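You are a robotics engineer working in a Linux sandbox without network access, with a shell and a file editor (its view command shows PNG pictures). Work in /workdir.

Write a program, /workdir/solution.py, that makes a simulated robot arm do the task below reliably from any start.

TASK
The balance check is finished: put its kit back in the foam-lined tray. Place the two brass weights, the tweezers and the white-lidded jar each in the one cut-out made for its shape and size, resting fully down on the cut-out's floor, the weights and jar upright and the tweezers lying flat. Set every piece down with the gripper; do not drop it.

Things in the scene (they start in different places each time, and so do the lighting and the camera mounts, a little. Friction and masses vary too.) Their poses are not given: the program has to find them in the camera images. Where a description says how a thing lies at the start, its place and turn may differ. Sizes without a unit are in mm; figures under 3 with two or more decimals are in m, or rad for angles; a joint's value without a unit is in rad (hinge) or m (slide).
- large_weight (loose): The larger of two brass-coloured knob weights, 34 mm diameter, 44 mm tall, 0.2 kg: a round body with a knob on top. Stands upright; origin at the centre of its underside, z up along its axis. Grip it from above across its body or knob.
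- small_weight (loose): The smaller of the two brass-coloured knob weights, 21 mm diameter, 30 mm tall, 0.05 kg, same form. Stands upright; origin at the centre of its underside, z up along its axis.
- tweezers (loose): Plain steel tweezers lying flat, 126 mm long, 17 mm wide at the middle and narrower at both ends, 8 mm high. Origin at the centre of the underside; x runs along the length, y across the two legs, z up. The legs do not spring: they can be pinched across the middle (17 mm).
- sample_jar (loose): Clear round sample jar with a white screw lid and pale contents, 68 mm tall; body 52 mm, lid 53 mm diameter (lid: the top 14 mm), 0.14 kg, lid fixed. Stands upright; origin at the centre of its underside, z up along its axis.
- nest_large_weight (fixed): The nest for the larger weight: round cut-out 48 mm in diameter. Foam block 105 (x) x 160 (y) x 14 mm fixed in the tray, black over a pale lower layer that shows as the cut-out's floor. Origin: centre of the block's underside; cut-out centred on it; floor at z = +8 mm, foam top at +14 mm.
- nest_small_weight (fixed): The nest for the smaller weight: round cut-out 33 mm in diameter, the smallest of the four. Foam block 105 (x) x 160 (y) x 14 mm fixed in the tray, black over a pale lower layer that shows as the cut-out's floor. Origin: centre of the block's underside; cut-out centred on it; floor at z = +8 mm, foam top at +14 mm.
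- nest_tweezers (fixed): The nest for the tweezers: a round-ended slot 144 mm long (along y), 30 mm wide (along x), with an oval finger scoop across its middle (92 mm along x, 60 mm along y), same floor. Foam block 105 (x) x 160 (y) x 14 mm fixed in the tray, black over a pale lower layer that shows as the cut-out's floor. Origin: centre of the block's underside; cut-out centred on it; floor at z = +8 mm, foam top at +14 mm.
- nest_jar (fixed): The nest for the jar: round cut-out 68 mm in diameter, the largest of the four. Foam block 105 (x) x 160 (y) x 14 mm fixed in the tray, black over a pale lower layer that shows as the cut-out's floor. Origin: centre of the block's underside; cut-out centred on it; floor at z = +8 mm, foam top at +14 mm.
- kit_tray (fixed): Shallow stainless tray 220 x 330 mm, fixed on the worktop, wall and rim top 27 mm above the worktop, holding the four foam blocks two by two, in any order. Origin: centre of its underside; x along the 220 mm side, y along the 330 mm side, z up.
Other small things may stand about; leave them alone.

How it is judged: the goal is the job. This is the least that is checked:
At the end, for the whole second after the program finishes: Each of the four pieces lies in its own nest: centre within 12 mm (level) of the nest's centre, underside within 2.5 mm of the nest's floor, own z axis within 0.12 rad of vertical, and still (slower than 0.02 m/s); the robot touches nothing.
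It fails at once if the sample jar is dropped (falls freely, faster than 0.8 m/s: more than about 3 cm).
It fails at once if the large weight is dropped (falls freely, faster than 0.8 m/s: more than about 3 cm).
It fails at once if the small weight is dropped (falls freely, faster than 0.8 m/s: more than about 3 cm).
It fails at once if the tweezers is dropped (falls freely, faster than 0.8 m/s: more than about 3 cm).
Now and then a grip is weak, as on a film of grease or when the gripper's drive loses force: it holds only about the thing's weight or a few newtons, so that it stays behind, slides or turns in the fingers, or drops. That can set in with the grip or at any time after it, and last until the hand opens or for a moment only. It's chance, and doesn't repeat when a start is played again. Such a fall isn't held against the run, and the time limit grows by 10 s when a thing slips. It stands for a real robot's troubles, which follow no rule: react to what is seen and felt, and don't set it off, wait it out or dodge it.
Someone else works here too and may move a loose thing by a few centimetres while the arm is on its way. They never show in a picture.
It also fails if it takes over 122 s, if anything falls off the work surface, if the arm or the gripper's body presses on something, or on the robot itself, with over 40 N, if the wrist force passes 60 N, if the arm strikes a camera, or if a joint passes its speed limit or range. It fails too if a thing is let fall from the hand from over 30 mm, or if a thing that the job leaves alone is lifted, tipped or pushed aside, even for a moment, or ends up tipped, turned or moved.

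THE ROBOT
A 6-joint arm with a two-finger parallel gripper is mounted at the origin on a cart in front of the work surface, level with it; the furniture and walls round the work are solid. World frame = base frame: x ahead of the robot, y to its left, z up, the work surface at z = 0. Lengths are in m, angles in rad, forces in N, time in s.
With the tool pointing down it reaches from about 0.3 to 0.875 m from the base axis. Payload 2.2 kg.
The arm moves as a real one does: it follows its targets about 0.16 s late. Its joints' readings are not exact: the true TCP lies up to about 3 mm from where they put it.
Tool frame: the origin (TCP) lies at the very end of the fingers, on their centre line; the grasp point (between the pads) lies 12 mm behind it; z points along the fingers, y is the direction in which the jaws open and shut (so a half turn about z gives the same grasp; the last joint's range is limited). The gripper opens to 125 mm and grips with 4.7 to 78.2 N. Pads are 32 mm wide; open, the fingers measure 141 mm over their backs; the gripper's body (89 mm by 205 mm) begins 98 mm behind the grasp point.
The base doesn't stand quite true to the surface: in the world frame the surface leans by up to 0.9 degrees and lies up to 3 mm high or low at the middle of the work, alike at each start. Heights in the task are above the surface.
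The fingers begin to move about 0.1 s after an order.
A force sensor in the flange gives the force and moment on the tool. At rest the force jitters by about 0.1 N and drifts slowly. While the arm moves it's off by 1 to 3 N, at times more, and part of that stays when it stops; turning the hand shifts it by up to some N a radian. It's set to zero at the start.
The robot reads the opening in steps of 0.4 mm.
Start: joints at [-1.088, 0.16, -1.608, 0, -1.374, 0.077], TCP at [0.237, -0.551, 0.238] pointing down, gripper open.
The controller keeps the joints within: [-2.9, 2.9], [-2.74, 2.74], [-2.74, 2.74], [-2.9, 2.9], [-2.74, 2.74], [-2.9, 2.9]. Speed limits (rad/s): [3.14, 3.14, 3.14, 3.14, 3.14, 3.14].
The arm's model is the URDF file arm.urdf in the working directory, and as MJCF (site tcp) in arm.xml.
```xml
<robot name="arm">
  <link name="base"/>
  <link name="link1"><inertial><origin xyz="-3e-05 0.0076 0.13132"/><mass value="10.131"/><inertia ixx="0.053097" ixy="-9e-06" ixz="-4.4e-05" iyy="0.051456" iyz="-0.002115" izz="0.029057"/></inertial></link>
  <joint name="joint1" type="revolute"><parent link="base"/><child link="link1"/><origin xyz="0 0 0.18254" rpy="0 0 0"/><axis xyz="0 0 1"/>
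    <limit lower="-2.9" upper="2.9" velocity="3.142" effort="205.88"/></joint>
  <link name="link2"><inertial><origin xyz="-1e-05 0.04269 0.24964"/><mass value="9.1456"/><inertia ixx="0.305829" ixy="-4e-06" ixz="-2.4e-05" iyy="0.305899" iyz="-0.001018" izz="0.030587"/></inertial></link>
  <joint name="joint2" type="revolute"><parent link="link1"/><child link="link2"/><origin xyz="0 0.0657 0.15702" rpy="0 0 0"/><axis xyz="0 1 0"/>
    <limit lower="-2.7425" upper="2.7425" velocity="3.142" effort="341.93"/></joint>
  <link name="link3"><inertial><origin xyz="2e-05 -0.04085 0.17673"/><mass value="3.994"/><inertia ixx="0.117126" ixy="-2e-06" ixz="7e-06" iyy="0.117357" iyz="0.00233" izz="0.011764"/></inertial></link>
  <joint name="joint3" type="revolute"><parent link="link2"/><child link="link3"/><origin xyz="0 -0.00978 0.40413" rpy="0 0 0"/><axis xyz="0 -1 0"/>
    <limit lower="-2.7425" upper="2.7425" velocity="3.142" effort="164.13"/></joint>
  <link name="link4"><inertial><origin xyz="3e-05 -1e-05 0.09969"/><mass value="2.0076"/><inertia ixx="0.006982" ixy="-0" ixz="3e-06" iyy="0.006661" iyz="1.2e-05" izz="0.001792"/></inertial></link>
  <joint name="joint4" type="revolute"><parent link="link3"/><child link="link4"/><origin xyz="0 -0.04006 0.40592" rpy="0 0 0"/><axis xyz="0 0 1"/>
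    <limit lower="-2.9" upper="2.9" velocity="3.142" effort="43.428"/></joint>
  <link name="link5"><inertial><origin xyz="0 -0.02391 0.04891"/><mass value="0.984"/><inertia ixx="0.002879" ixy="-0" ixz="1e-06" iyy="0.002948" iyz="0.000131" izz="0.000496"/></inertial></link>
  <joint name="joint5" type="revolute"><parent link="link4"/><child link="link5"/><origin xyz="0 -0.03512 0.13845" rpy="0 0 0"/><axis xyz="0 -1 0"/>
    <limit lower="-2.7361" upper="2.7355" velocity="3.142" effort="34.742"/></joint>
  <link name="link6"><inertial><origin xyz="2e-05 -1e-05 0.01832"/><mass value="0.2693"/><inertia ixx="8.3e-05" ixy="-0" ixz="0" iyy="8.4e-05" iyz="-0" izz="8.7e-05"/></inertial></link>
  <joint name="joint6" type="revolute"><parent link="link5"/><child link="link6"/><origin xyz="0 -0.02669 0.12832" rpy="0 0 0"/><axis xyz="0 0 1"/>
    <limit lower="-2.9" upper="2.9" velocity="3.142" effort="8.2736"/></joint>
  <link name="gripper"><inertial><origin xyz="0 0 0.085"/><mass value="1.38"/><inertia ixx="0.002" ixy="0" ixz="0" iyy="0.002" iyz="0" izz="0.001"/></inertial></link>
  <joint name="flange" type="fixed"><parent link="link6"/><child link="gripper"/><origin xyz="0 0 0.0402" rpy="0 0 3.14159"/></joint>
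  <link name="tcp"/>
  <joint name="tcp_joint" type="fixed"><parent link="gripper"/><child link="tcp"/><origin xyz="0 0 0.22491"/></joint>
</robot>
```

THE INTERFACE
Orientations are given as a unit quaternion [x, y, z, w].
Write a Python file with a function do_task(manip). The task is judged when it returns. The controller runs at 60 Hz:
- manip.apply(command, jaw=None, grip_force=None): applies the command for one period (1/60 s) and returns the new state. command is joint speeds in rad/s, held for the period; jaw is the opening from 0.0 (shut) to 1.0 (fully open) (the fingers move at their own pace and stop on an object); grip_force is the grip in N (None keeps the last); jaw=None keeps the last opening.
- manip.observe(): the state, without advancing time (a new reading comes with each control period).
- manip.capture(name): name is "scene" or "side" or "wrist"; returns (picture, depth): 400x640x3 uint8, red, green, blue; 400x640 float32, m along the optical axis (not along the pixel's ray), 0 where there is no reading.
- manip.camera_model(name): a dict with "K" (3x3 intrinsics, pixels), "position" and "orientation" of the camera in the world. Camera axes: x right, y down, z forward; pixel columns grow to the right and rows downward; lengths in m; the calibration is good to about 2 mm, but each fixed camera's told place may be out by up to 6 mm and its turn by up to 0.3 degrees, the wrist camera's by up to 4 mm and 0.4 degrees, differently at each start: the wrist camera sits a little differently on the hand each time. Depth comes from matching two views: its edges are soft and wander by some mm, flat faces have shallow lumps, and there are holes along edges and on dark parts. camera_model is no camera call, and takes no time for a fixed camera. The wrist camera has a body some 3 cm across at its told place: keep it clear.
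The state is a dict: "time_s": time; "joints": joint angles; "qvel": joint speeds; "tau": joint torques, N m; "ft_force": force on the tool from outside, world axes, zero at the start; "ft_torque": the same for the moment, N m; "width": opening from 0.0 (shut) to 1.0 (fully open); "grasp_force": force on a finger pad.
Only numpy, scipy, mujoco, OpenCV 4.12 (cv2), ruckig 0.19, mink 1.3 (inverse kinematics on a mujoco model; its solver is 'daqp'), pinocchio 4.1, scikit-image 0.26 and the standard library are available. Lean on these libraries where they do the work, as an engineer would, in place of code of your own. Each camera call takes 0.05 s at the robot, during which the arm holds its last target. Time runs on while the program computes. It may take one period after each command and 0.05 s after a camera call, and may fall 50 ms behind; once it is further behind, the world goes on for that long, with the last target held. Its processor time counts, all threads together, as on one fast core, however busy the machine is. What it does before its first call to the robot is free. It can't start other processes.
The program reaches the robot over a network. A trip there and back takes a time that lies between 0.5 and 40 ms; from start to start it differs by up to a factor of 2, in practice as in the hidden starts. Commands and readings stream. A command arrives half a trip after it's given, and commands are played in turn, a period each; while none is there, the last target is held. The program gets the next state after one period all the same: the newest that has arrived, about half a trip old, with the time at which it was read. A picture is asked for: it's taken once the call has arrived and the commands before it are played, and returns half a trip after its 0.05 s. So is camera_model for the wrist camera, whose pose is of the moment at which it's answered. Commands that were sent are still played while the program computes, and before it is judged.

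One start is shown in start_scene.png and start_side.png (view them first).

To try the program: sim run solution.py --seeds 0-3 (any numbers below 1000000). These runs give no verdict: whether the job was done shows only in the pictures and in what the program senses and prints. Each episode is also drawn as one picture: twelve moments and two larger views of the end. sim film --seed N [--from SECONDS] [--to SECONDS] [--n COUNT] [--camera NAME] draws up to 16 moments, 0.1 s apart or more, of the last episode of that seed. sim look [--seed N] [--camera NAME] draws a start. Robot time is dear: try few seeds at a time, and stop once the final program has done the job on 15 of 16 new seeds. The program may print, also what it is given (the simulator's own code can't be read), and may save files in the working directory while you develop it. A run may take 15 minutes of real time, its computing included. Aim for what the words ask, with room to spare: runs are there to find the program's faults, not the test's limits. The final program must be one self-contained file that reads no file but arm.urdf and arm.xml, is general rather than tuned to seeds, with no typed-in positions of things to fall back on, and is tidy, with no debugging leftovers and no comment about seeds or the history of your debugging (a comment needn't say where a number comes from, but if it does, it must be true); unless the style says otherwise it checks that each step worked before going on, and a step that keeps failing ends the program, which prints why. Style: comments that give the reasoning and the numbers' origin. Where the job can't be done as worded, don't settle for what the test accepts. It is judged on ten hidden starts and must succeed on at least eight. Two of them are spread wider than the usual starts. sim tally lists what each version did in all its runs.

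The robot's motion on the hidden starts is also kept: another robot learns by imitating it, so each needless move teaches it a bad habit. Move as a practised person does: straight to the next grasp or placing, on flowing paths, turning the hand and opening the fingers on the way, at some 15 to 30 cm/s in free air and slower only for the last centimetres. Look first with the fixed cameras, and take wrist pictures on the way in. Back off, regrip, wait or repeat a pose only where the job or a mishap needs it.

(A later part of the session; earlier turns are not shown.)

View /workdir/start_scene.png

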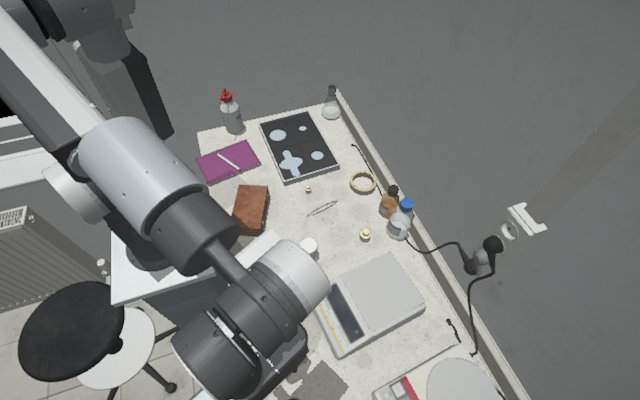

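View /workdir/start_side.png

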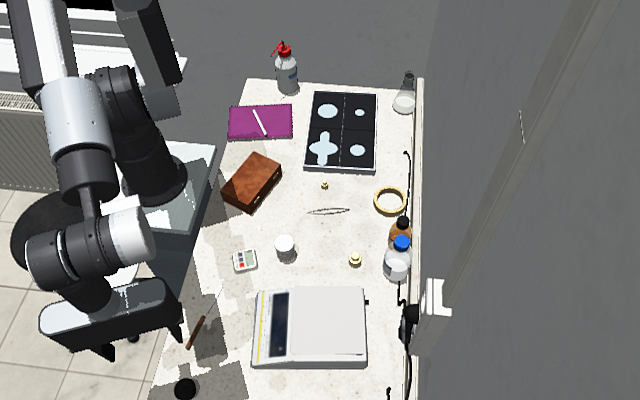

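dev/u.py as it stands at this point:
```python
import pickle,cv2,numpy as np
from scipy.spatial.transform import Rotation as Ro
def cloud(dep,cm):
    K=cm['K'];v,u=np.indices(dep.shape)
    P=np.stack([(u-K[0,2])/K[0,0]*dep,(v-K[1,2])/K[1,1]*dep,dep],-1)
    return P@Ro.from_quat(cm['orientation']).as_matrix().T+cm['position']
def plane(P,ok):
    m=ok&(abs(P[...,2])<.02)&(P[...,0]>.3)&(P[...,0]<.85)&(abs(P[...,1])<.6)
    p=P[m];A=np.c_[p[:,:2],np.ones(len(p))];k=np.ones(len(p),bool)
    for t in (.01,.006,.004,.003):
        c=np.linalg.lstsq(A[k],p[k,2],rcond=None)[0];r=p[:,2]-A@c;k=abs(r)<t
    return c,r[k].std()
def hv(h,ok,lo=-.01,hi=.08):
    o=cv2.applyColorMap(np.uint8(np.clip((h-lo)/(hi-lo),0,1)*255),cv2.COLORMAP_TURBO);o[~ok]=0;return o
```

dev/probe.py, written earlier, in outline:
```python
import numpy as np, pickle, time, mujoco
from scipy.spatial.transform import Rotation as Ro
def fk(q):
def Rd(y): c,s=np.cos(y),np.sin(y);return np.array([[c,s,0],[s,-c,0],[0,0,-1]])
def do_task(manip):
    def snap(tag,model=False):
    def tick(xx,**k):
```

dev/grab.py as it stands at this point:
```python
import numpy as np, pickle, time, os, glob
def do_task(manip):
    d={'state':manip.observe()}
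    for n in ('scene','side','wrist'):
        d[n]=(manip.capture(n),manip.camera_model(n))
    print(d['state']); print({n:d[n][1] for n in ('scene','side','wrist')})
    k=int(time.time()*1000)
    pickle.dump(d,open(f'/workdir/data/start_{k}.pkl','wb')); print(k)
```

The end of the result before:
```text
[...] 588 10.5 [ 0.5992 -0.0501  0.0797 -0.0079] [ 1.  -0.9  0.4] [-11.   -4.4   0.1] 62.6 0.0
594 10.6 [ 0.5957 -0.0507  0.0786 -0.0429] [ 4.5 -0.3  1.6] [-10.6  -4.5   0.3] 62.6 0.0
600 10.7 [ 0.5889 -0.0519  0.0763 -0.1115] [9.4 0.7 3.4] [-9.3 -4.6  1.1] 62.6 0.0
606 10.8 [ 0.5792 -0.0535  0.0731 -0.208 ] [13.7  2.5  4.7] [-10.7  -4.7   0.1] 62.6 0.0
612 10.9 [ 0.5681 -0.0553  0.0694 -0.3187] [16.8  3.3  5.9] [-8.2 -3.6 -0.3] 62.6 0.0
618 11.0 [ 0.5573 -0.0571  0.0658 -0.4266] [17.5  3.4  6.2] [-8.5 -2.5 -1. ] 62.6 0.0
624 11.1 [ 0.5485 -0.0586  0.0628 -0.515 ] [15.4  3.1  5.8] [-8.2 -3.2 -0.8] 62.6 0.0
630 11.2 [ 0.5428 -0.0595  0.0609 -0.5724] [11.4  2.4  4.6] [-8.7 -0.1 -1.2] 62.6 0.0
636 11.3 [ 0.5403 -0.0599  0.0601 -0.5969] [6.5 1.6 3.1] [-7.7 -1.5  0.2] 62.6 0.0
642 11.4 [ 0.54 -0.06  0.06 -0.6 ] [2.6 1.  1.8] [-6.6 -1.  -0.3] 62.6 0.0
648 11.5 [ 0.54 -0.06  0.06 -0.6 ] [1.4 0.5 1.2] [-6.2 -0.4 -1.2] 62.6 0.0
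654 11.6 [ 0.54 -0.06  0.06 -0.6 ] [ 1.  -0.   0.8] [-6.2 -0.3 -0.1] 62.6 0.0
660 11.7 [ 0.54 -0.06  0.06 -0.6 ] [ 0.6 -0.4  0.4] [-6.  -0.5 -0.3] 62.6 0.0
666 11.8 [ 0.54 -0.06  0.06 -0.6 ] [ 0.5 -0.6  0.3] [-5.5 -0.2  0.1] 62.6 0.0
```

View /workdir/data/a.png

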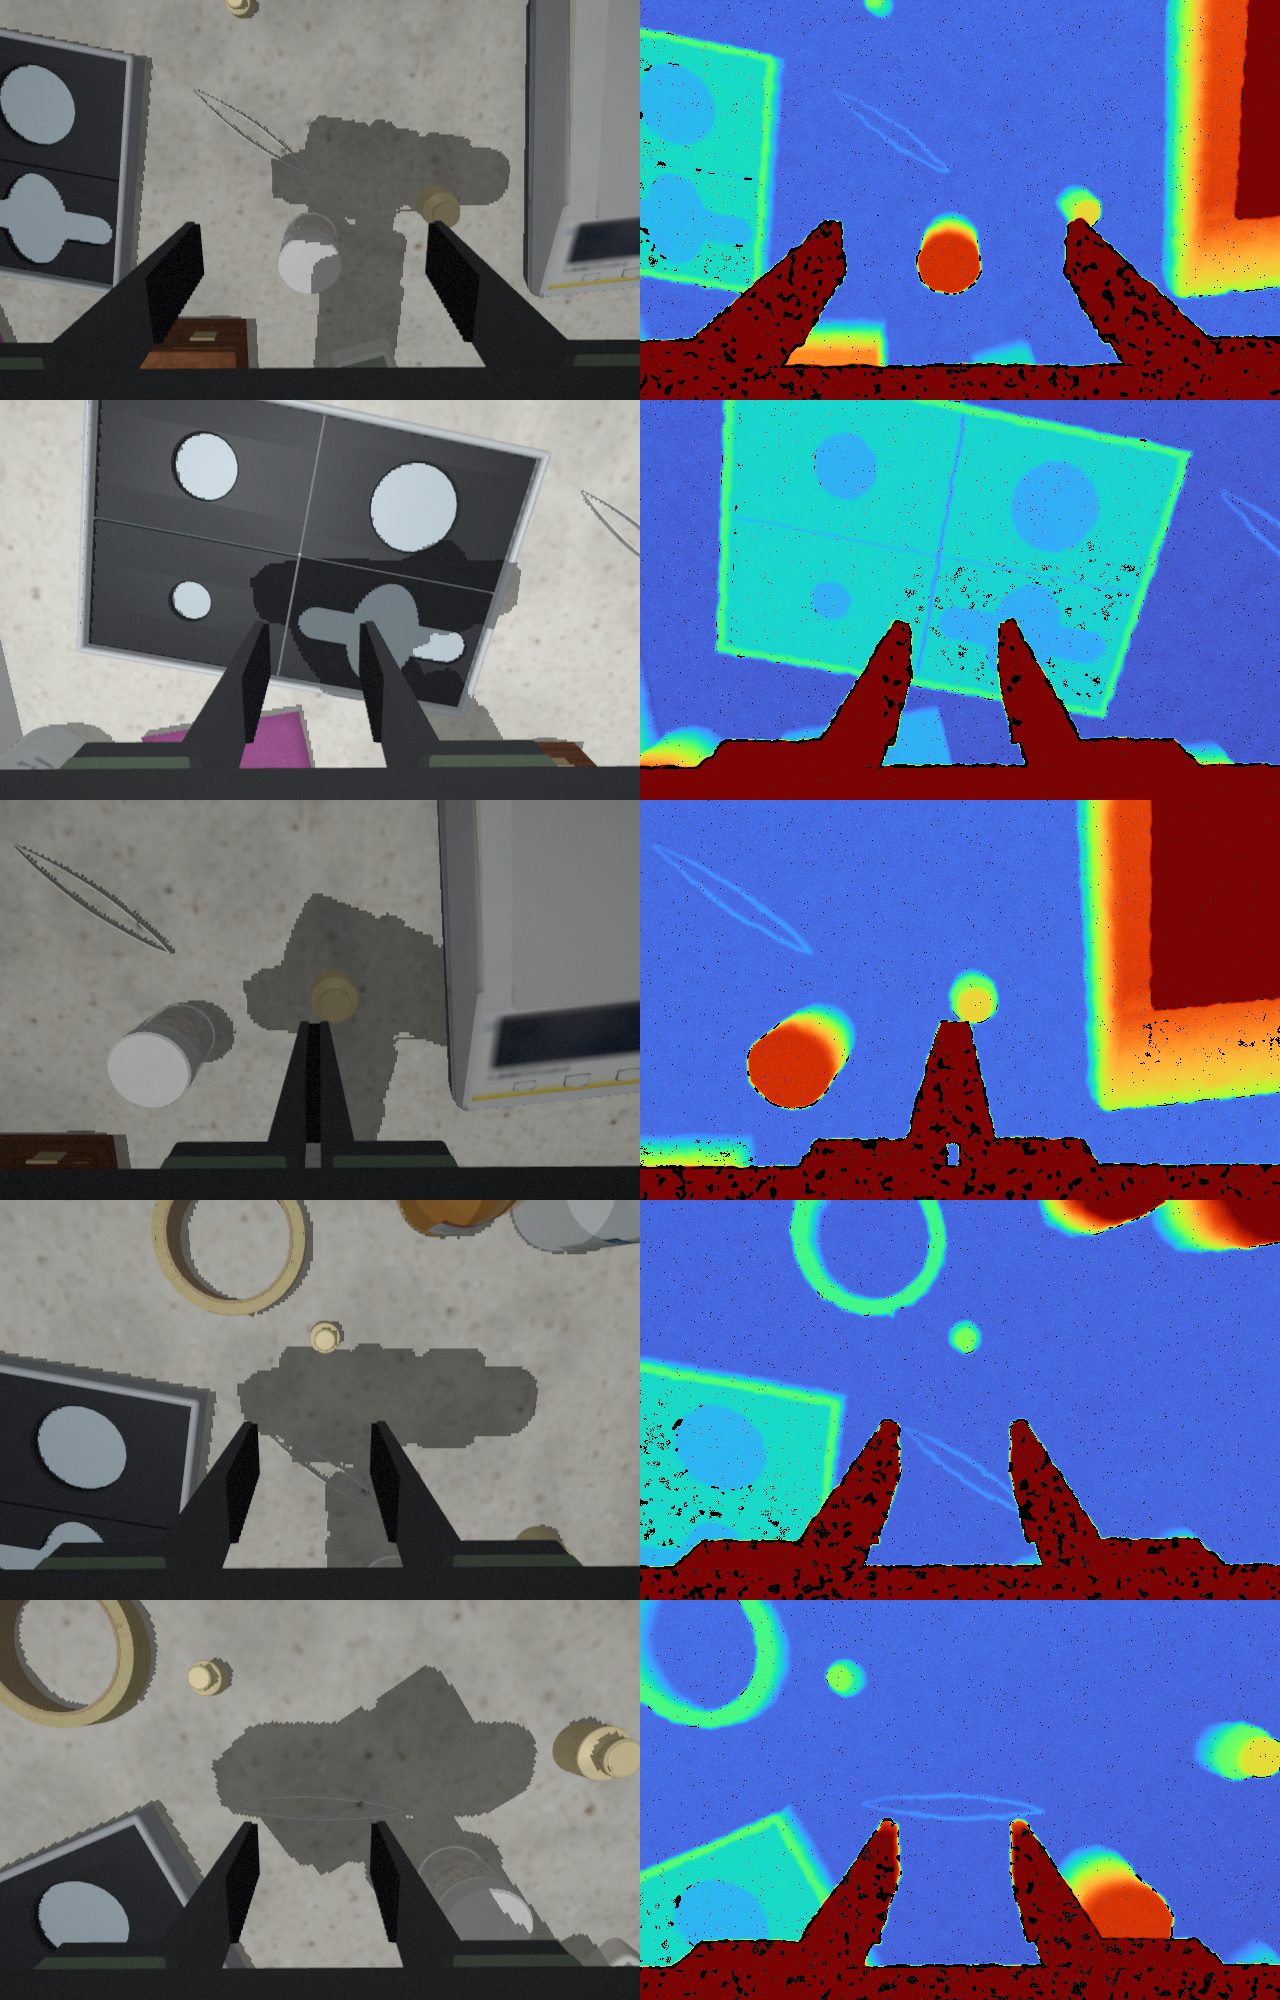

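```bash
cd /workdir; cat > dev/m6.py <<'E'
from u import *
from probe import fk
from scipy.interpolate import CubicHermiteSpline as H
log,pics=pickle.load(open('data/probe.pkl','rb'))
p0,R0=fk(pics[0][2]['joints']);cm=pics[0][5];K=cm['K']
Rc=R0.T@Ro.from_quat(cm['orientation']).as_matrix();pc=R0.T@(cm['position']-p0)
def cl(dep,q):
    p,R=fk(q);return cloud(dep,dict(K=K,position=p+R@pc,orientation=Ro.from_matrix(R@Rc).as_quat()))
def cen(P,ok,c,lo,hi,r):
    for _ in range(5):
        k=ok&(P[...,2]>lo)&(P[...,2]<hi)&(np.hypot(P[...,0]-c[0],P[...,1]-c[1])<r)
        if k.sum()<30:return None
        c=P[k][:,:2].mean(0)
    return (c*1000).round(1),k.sum()
for i,(tag,n,a,(im,dep),b,cm,c) in enumerate(pics[1:],1):
    for nm,q in (('a',a),('b',b)):
        P=cl(dep,q['joints']);pl=plane(P,dep>0);P[...,2]-=P[...,:2]@pl[0][:2]+pl[0][2]
        print(i,tag,nm,(fk(q['joints'])[0]*1000).round(1),pl[0].round(4),'lid',cen(P,dep>0,[.435,-.11],.064,.072,.04),'nest',cen(P,dep>0,[.565,.13],.005,.013,.042))
import sys
I=np.full((800,1200,3),255,np.uint8)
for a in range(0,1200,50):cv2.line(I,(a,0),(a,800),(200,200,200));cv2.line(I,(0,a),(1200,a),(200,200,200))
for j,(i,c0,top) in enumerate(((9,[.475,-.225],.040),(11,[.65,-.05],.027),(11,[.475,-.225],.04))):
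    tag,n,a,(im,dep),b,cm,c=pics[i];P=cl(dep,b['joints']);pl=plane(P,dep>0);P[...,2]-=P[...,:2]@pl[0][:2]+pl[0][2]
    c=cen(P,dep>0,c0,top,.05,.025)[0]/1000;print(c)
    r=np.hypot(*(P[...,:2]-c).transpose(2,0,1));k=(r<.035)&(dep>0)
    for rr,z in zip(r[k],P[k][:,2]):cv2.circle(I,(int(j*400+rr*1e4),int(700-z*1e4)),1,(0,0,255),-1)
tag,n,a,(im,dep),b,cm,c=pics[7];P=cl(dep,b['joints']);pl=plane(P,dep>0);h=P[...,2]-(P[...,:2]@pl[0][:2]+pl[0][2])
print('floor',np.median(h[90:120,400:430]),'foam',np.median(h[60:120,270:300]))
cv2.imwrite('data/a.png',I)
E
python dev/m6.py
```

View /workdir/data/a.png

```text
1 mv a [ 388.3 -305.6  195.3] [ 0.0017 -0.0011  0.0019] lid (array([ 443.1, -121.1]), np.int64(2366)) nest None
1 mv b [ 399.5 -287.2  192. ] [ 0.0019 -0.0009 -0.0015] lid (array([ 445. , -100.3]), np.int64(2366)) nest None
2 mv a [ 467.7 -171.1  169.9] [ 0.0005 -0.0003  0.0016] lid (array([ 444.1, -118.2]), np.int64(2782)) nest (array([560.7,  99.7]), np.int64(677))
2 mv b [ 474.3 -160.5  168.1] [ 0.0009 -0.0003 -0.0004] lid (array([ 449.2, -108.2]), np.int64(2782)) nest (array([559.5, 112.9]), np.int64(677))
3 still a [ 500.  -121.1  160.2] [-0.0007  0.0004  0.0018] lid (array([ 444.7, -115.4]), np.int64(2731)) nest (array([569.2, 123.7]), np.int64(4658))
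3 still b [ 500.  -121.1  160.2] [-0.0007  0.0004  0.0018] lid (array([ 444.7, -115.3]), np.int64(2731)) nest (array([569.2, 123.7]), np.int64(4658))
4 mv a [ 500.9 -107.5  158.8] [-0.0009  0.0008  0.0021] lid (array([ 445.1, -116.6]), np.int64(2726)) nest (array([569.5, 123.2]), np.int64(4728))
4 mv b [ 500.7 -100.7  157.8] [-0.0013  0.0011  0.0014] lid (array([ 444.8, -109.9]), np.int64(2725)) nest (array([569.1, 130. ]), np.int64(4732))
5 mv a [500.9  -5.5 146.3] [-0.0019  0.0349  0.0087] lid (array([ 444.9, -118.4]), np.int64(2399)) nest (array([525.3, 128.5]), np.int64(2186))
5 mv b [501.3  11.4 144.8] [-0.0009  0.0353  0.0061] lid (array([ 445.4, -101.7]), np.int64(2378)) nest (array([549.7,  86.3]), np.int64(5642))
6 mv a [499.2 134.4 127.8] [ 0.0122  0.0445 -0.0025] lid (array([442.7, -99. ]), np.int64(1181)) nest (array([536.8, 162.5]), np.int64(4590))
6 mv b [499.1 147.3 126.2] [ 0.0118  0.0445 -0.0044] lid (array([442.7, -86.2]), np.int64(1179)) nest (array([539.7,  87.4]), np.int64(6492))
7 still a [500.7 199.1 120.2] [ 0.0529  0.0263 -0.0213] lid None nest (array([517.6, 114.8]), np.int64(4902))
7 still b [500.6 199.1 120.2] [ 0.0528  0.0263 -0.0212] lid None nest (array([517.6, 115. ]), np.int64(4896))
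8 mv a [495.2 115.7 114.8] [ 0.0139  0.0455 -0.0032] lid (array([ 444. , -100.8]), np.int64(2376)) nest (array([527.5, 152.7]), np.int64(4289))
8 mv b [494.   99.1 113.6] [ 0.0138  0.0454 -0.0036] lid (array([ 442.7, -117.3]), np.int64(2376)) nest (array([530.3, 143.8]), np.int64(4128))
9 still a [ 470.  -220.6   90.2] [-0.0008 -0.0006  0.002 ] lid (array([ 444.7, -117.8]), np.int64(4914)) nest None
9 still b [ 470.  -220.7   90.2] [-0.0007 -0.0006  0.0019] lid (array([ 444.8, -117.8]), np.int64(4914)) nest None
10 still a [600.1 -51.5  80.4] [-0.0008  0.0007  0.0017] lid None nest (array([568.5, 124.1]), np.int64(5758))
10 still b [600.1 -51.3  80.3] [-0.0009  0.0006  0.0017] lid None nest (array([568.4, 124.2]), np.int64(5758))
11 still a [540.4 -60.8  60.2] [ 0.0047  0.0002 -0.0016] lid (array([ 451.8, -120.7]), np.int64(3488)) nest (array([575.5, 122.2]), np.int64(4389))
11 still b [540.3 -60.8  60.2] [ 0.0047  0.0001 -0.0016] lid (array([ 451.7, -120.7]), np.int64(3488)) nest (array([575.5, 122.2]), np.int64(4389))
[ 0.4786 -0.2337]
[ 0.6508 -0.0573]
[ 0.48   -0.2305]
floor -0.0013484550343009528 foam 0.0015028993525440792
```

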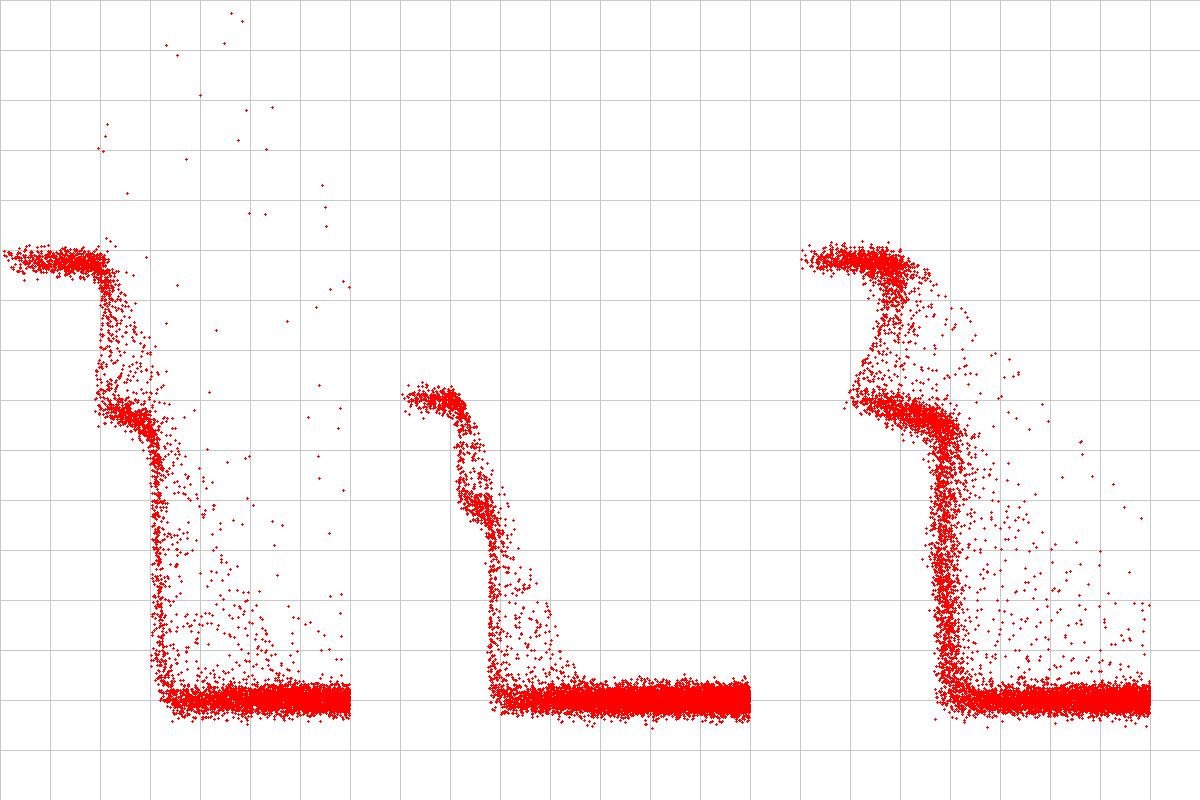

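```bash
cd /workdir; for s in $(seq 12 35); do sim run dev/grab.py --seeds $s >/dev/null; mv data/start_*.pkl data/s$s.pkl; done
cat > dev/m7.py <<'E'
from u import *
from probe import fk
log,pics=pickle.load(open('data/probe.pkl','rb'))
p0,R0=fk(pics[0][2]['joints']);cm=pics[0][5];K=cm['K']
tag,n,a,(im,dep),b,cm,c=pics[7];P=cloud(dep,cm);z=P[...,2]
f=lambda s:np.median(z[s][dep[s]>0]).round(4)
print('floor',f(np.s_[90:120,400:430]),'foam',f(np.s_[60:120,270:300]),'table',f(np.s_[100:200,20:60]),f(np.s_[180:250,560:620]))
tag,n,a,(im,dep),b,cm,c=pics[9];P=cloud(dep,cm);z=P[...,2];print('balance',f(np.s_[50:150,550:620]))
Z=[]
for s in range(36):
    d=pickle.load(open(f'data/s{s}.pkl','rb'));(im,dep),cm=d['wrist'];p,R=fk(d['state']['joints'])
    t=((cloud(dep,cm)-p)@R)[(dep>0)&(dep<.26)];r=[]
    for sg in(-1,1):
        y=t[:,1]*sg
        pad=np.median(y[(y>.05)&(abs(t[:,0])<.008)&(t[:,2]>-.05)&(t[:,2]<-.015)])
        front=np.median(t[(abs(y-pad-.005)<.002)&(t[:,2]>-.05)&(t[:,2]<-.01)&(t[:,0]>0),0])
        k=(abs(y-pad-.0015)<.0007)&(abs(t[:,2]+.065)<.008)&(abs(t[:,0]-front+.016)<.011)
        r+=[pad,front,np.median(t[k,2]),k.sum()/1000]
    Z.append(r)
Z=np.array(Z)*1000;print(Z.round(1),Z.mean(0),Z.std(0))
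# arm extents
d=pickle.load(open(f'data/s0.pkl','rb'));(im,dep),cm=d['side'];P=cloud(dep,cm);p,R=fk(d['state']['joints'])
T=((P-p)@R)[dep>0];
for z in np.arange(.1,.5,.04):
    k=(abs(-T[:,2]-z)<.02)&(np.hypot(T[:,0],T[:,1])<.2)
    if k.sum():print(round(z,2),np.percentile(T[k,0],[1,99]).round(3),np.percentile(T[k,1],[1,99]).round(3))
ims=[pickle.load(open(f'data/s{s}.pkl','rb'))['side'][0][0][60:340,190:470,::-1] for s in range(12,36)]
cv2.imwrite(f'data/a.png',np.vstack([np.hstack(ims[i*6:i*6+6]) for i in range(4)]))
E
python dev/m7.py
```

View /workdir/data/a.png

```text
floor 0.0108 foam 0.0169 table 0.0002 -0.0006
balance 0.0901
[[ 61.6  13.9 -65.4 199.   62.8  14.2 -64.3 201. ]
 [ 65.7  14.2 -64.2 228.   59.1  14.6 -63.4 224. ]
 [ 62.   13.4 -62.7 217.   62.4  12.9 -62.9 182. ]
 [ 62.8  16.2 -65.4 245.   62.   16.2 -64.5 167. ]
 [ 63.   16.4 -61.3 296.   62.2  17.  -60.2 244. ]
 [ 61.6  19.1 -61.9 174.   62.7  18.7 -62.  228. ]
 [ 61.7  15.8 -66.6 231.   62.9  15.9 -65.3 247. ]
 [ 63.9  15.3 -64.2 174.   60.9  16.1 -64.1 161. ]
 [ 64.6  14.9 -63.6 193.   60.8  14.6 -63.3 212. ]
 [ 61.1  16.1 -64.2 195.   63.7  16.1 -63.9 193. ]
 [ 65.9  13.3 -61.3 245.   59.5  13.8 -59.9 161. ]
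 [ 61.3  12.9 -61.4 187.   63.2  13.1 -61.9 194. ]
 [ 63.3  17.2 -66.  204.   61.5  16.9 -65.  177. ]
 [ 60.7  16.5 -65.4 249.   64.1  16.3 -66.  250. ]
 [ 61.8  14.9 -64.8 241.   62.5  14.6 -64.4 220. ]
 [ 66.6  16.5 -66.  200.   58.3  15.9 -65.1 185. ]
 [ 63.9  13.4 -64.6 204.   61.7  13.2 -64.7 221. ]
 [ 63.7  18.6 -65.4 168.   61.3  18.1 -65.4 201. ]
 [ 62.7  13.8 -66.5 237.   62.5  13.4 -65.6 210. ]
 [ 65.   15.5 -63.3 190.   59.8  15.1 -62.9 180. ]
 [ 62.9  16.1 -65.5 268.   62.1  16.  -64.7 169. ]
 [ 62.6  17.2 -64.2 184.   62.   17.4 -64.2 220. ]
 [ 62.2  14.5 -62.2 204.   62.3  15.2 -61.6 229. ]
 [ 62.3  15.  -66.8 194.   62.1  14.6 -66.6 227. ]
 [ 66.2  19.  -63.1 336.   58.8  19.2 -61.  150. ]
 [ 65.5  14.6 -66.2 375.   59.2  14.5 -63.3 166. ]
 [ 64.   12.9 -64.9 274.   60.9  12.3 -63.6 219. ]
 [ 60.   16.5 -61.8 224.   64.4  16.7 -62.5 196. ]
 [ 64.9  17.9 -61.1 252.   60.2  17.8 -60.8 156. ]
 [ 62.6  13.7 -65.8 200.   62.1  14.6 -65.1 208. ]
 [ 62.7  14.6 -62.9 256.   61.6  14.5 -61.3 190. ]
 [ 59.6  18.8 -63.7 203.   64.7  17.8 -64.6 168. ]
 [ 63.3  17.3 -65.6 262.   61.4  15.9 -64.6 219. ]
 [ 63.1  20.1 -62.7 207.   62.   19.2 -61.8 207. ]
 [ 64.3  13.6 -63.6  88.   60.4  13.7 -63.6 213. ]
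 [ 62.   13.5 -61.9 297.   62.5  14.1 -60.3 189. ]] [ 63.08416475  15.64161397 -64.06500398 225.02777778  61.68086111
  15.56603458 -63.46088107 199.55555556] [ 1.6894728   1.93018961  1.70481334 50.75895439  1.52629414  1.79026422
  1.73491697 26.64941572]
0.1 [-0.086  0.018] [-0.093  0.157]
0.14 [-0.038  0.025] [-0.094  0.11 ]
0.18 [-0.041  0.026] [-0.095  0.114]
0.22 [-0.03   0.026] [-0.095  0.102]
0.26 [-0.144  0.025] [-0.023  0.081]
0.3 [-0.134  0.027] [-0.057  0.056]
0.34 [-0.112  0.027] [-0.116  0.049]
0.38 [-0.158  0.036] [-0.122  0.033]
0.42 [-0.159  0.033] [-0.119  0.017]
0.46 [-0.195 -0.08 ] [-0.083 -0.015]
```

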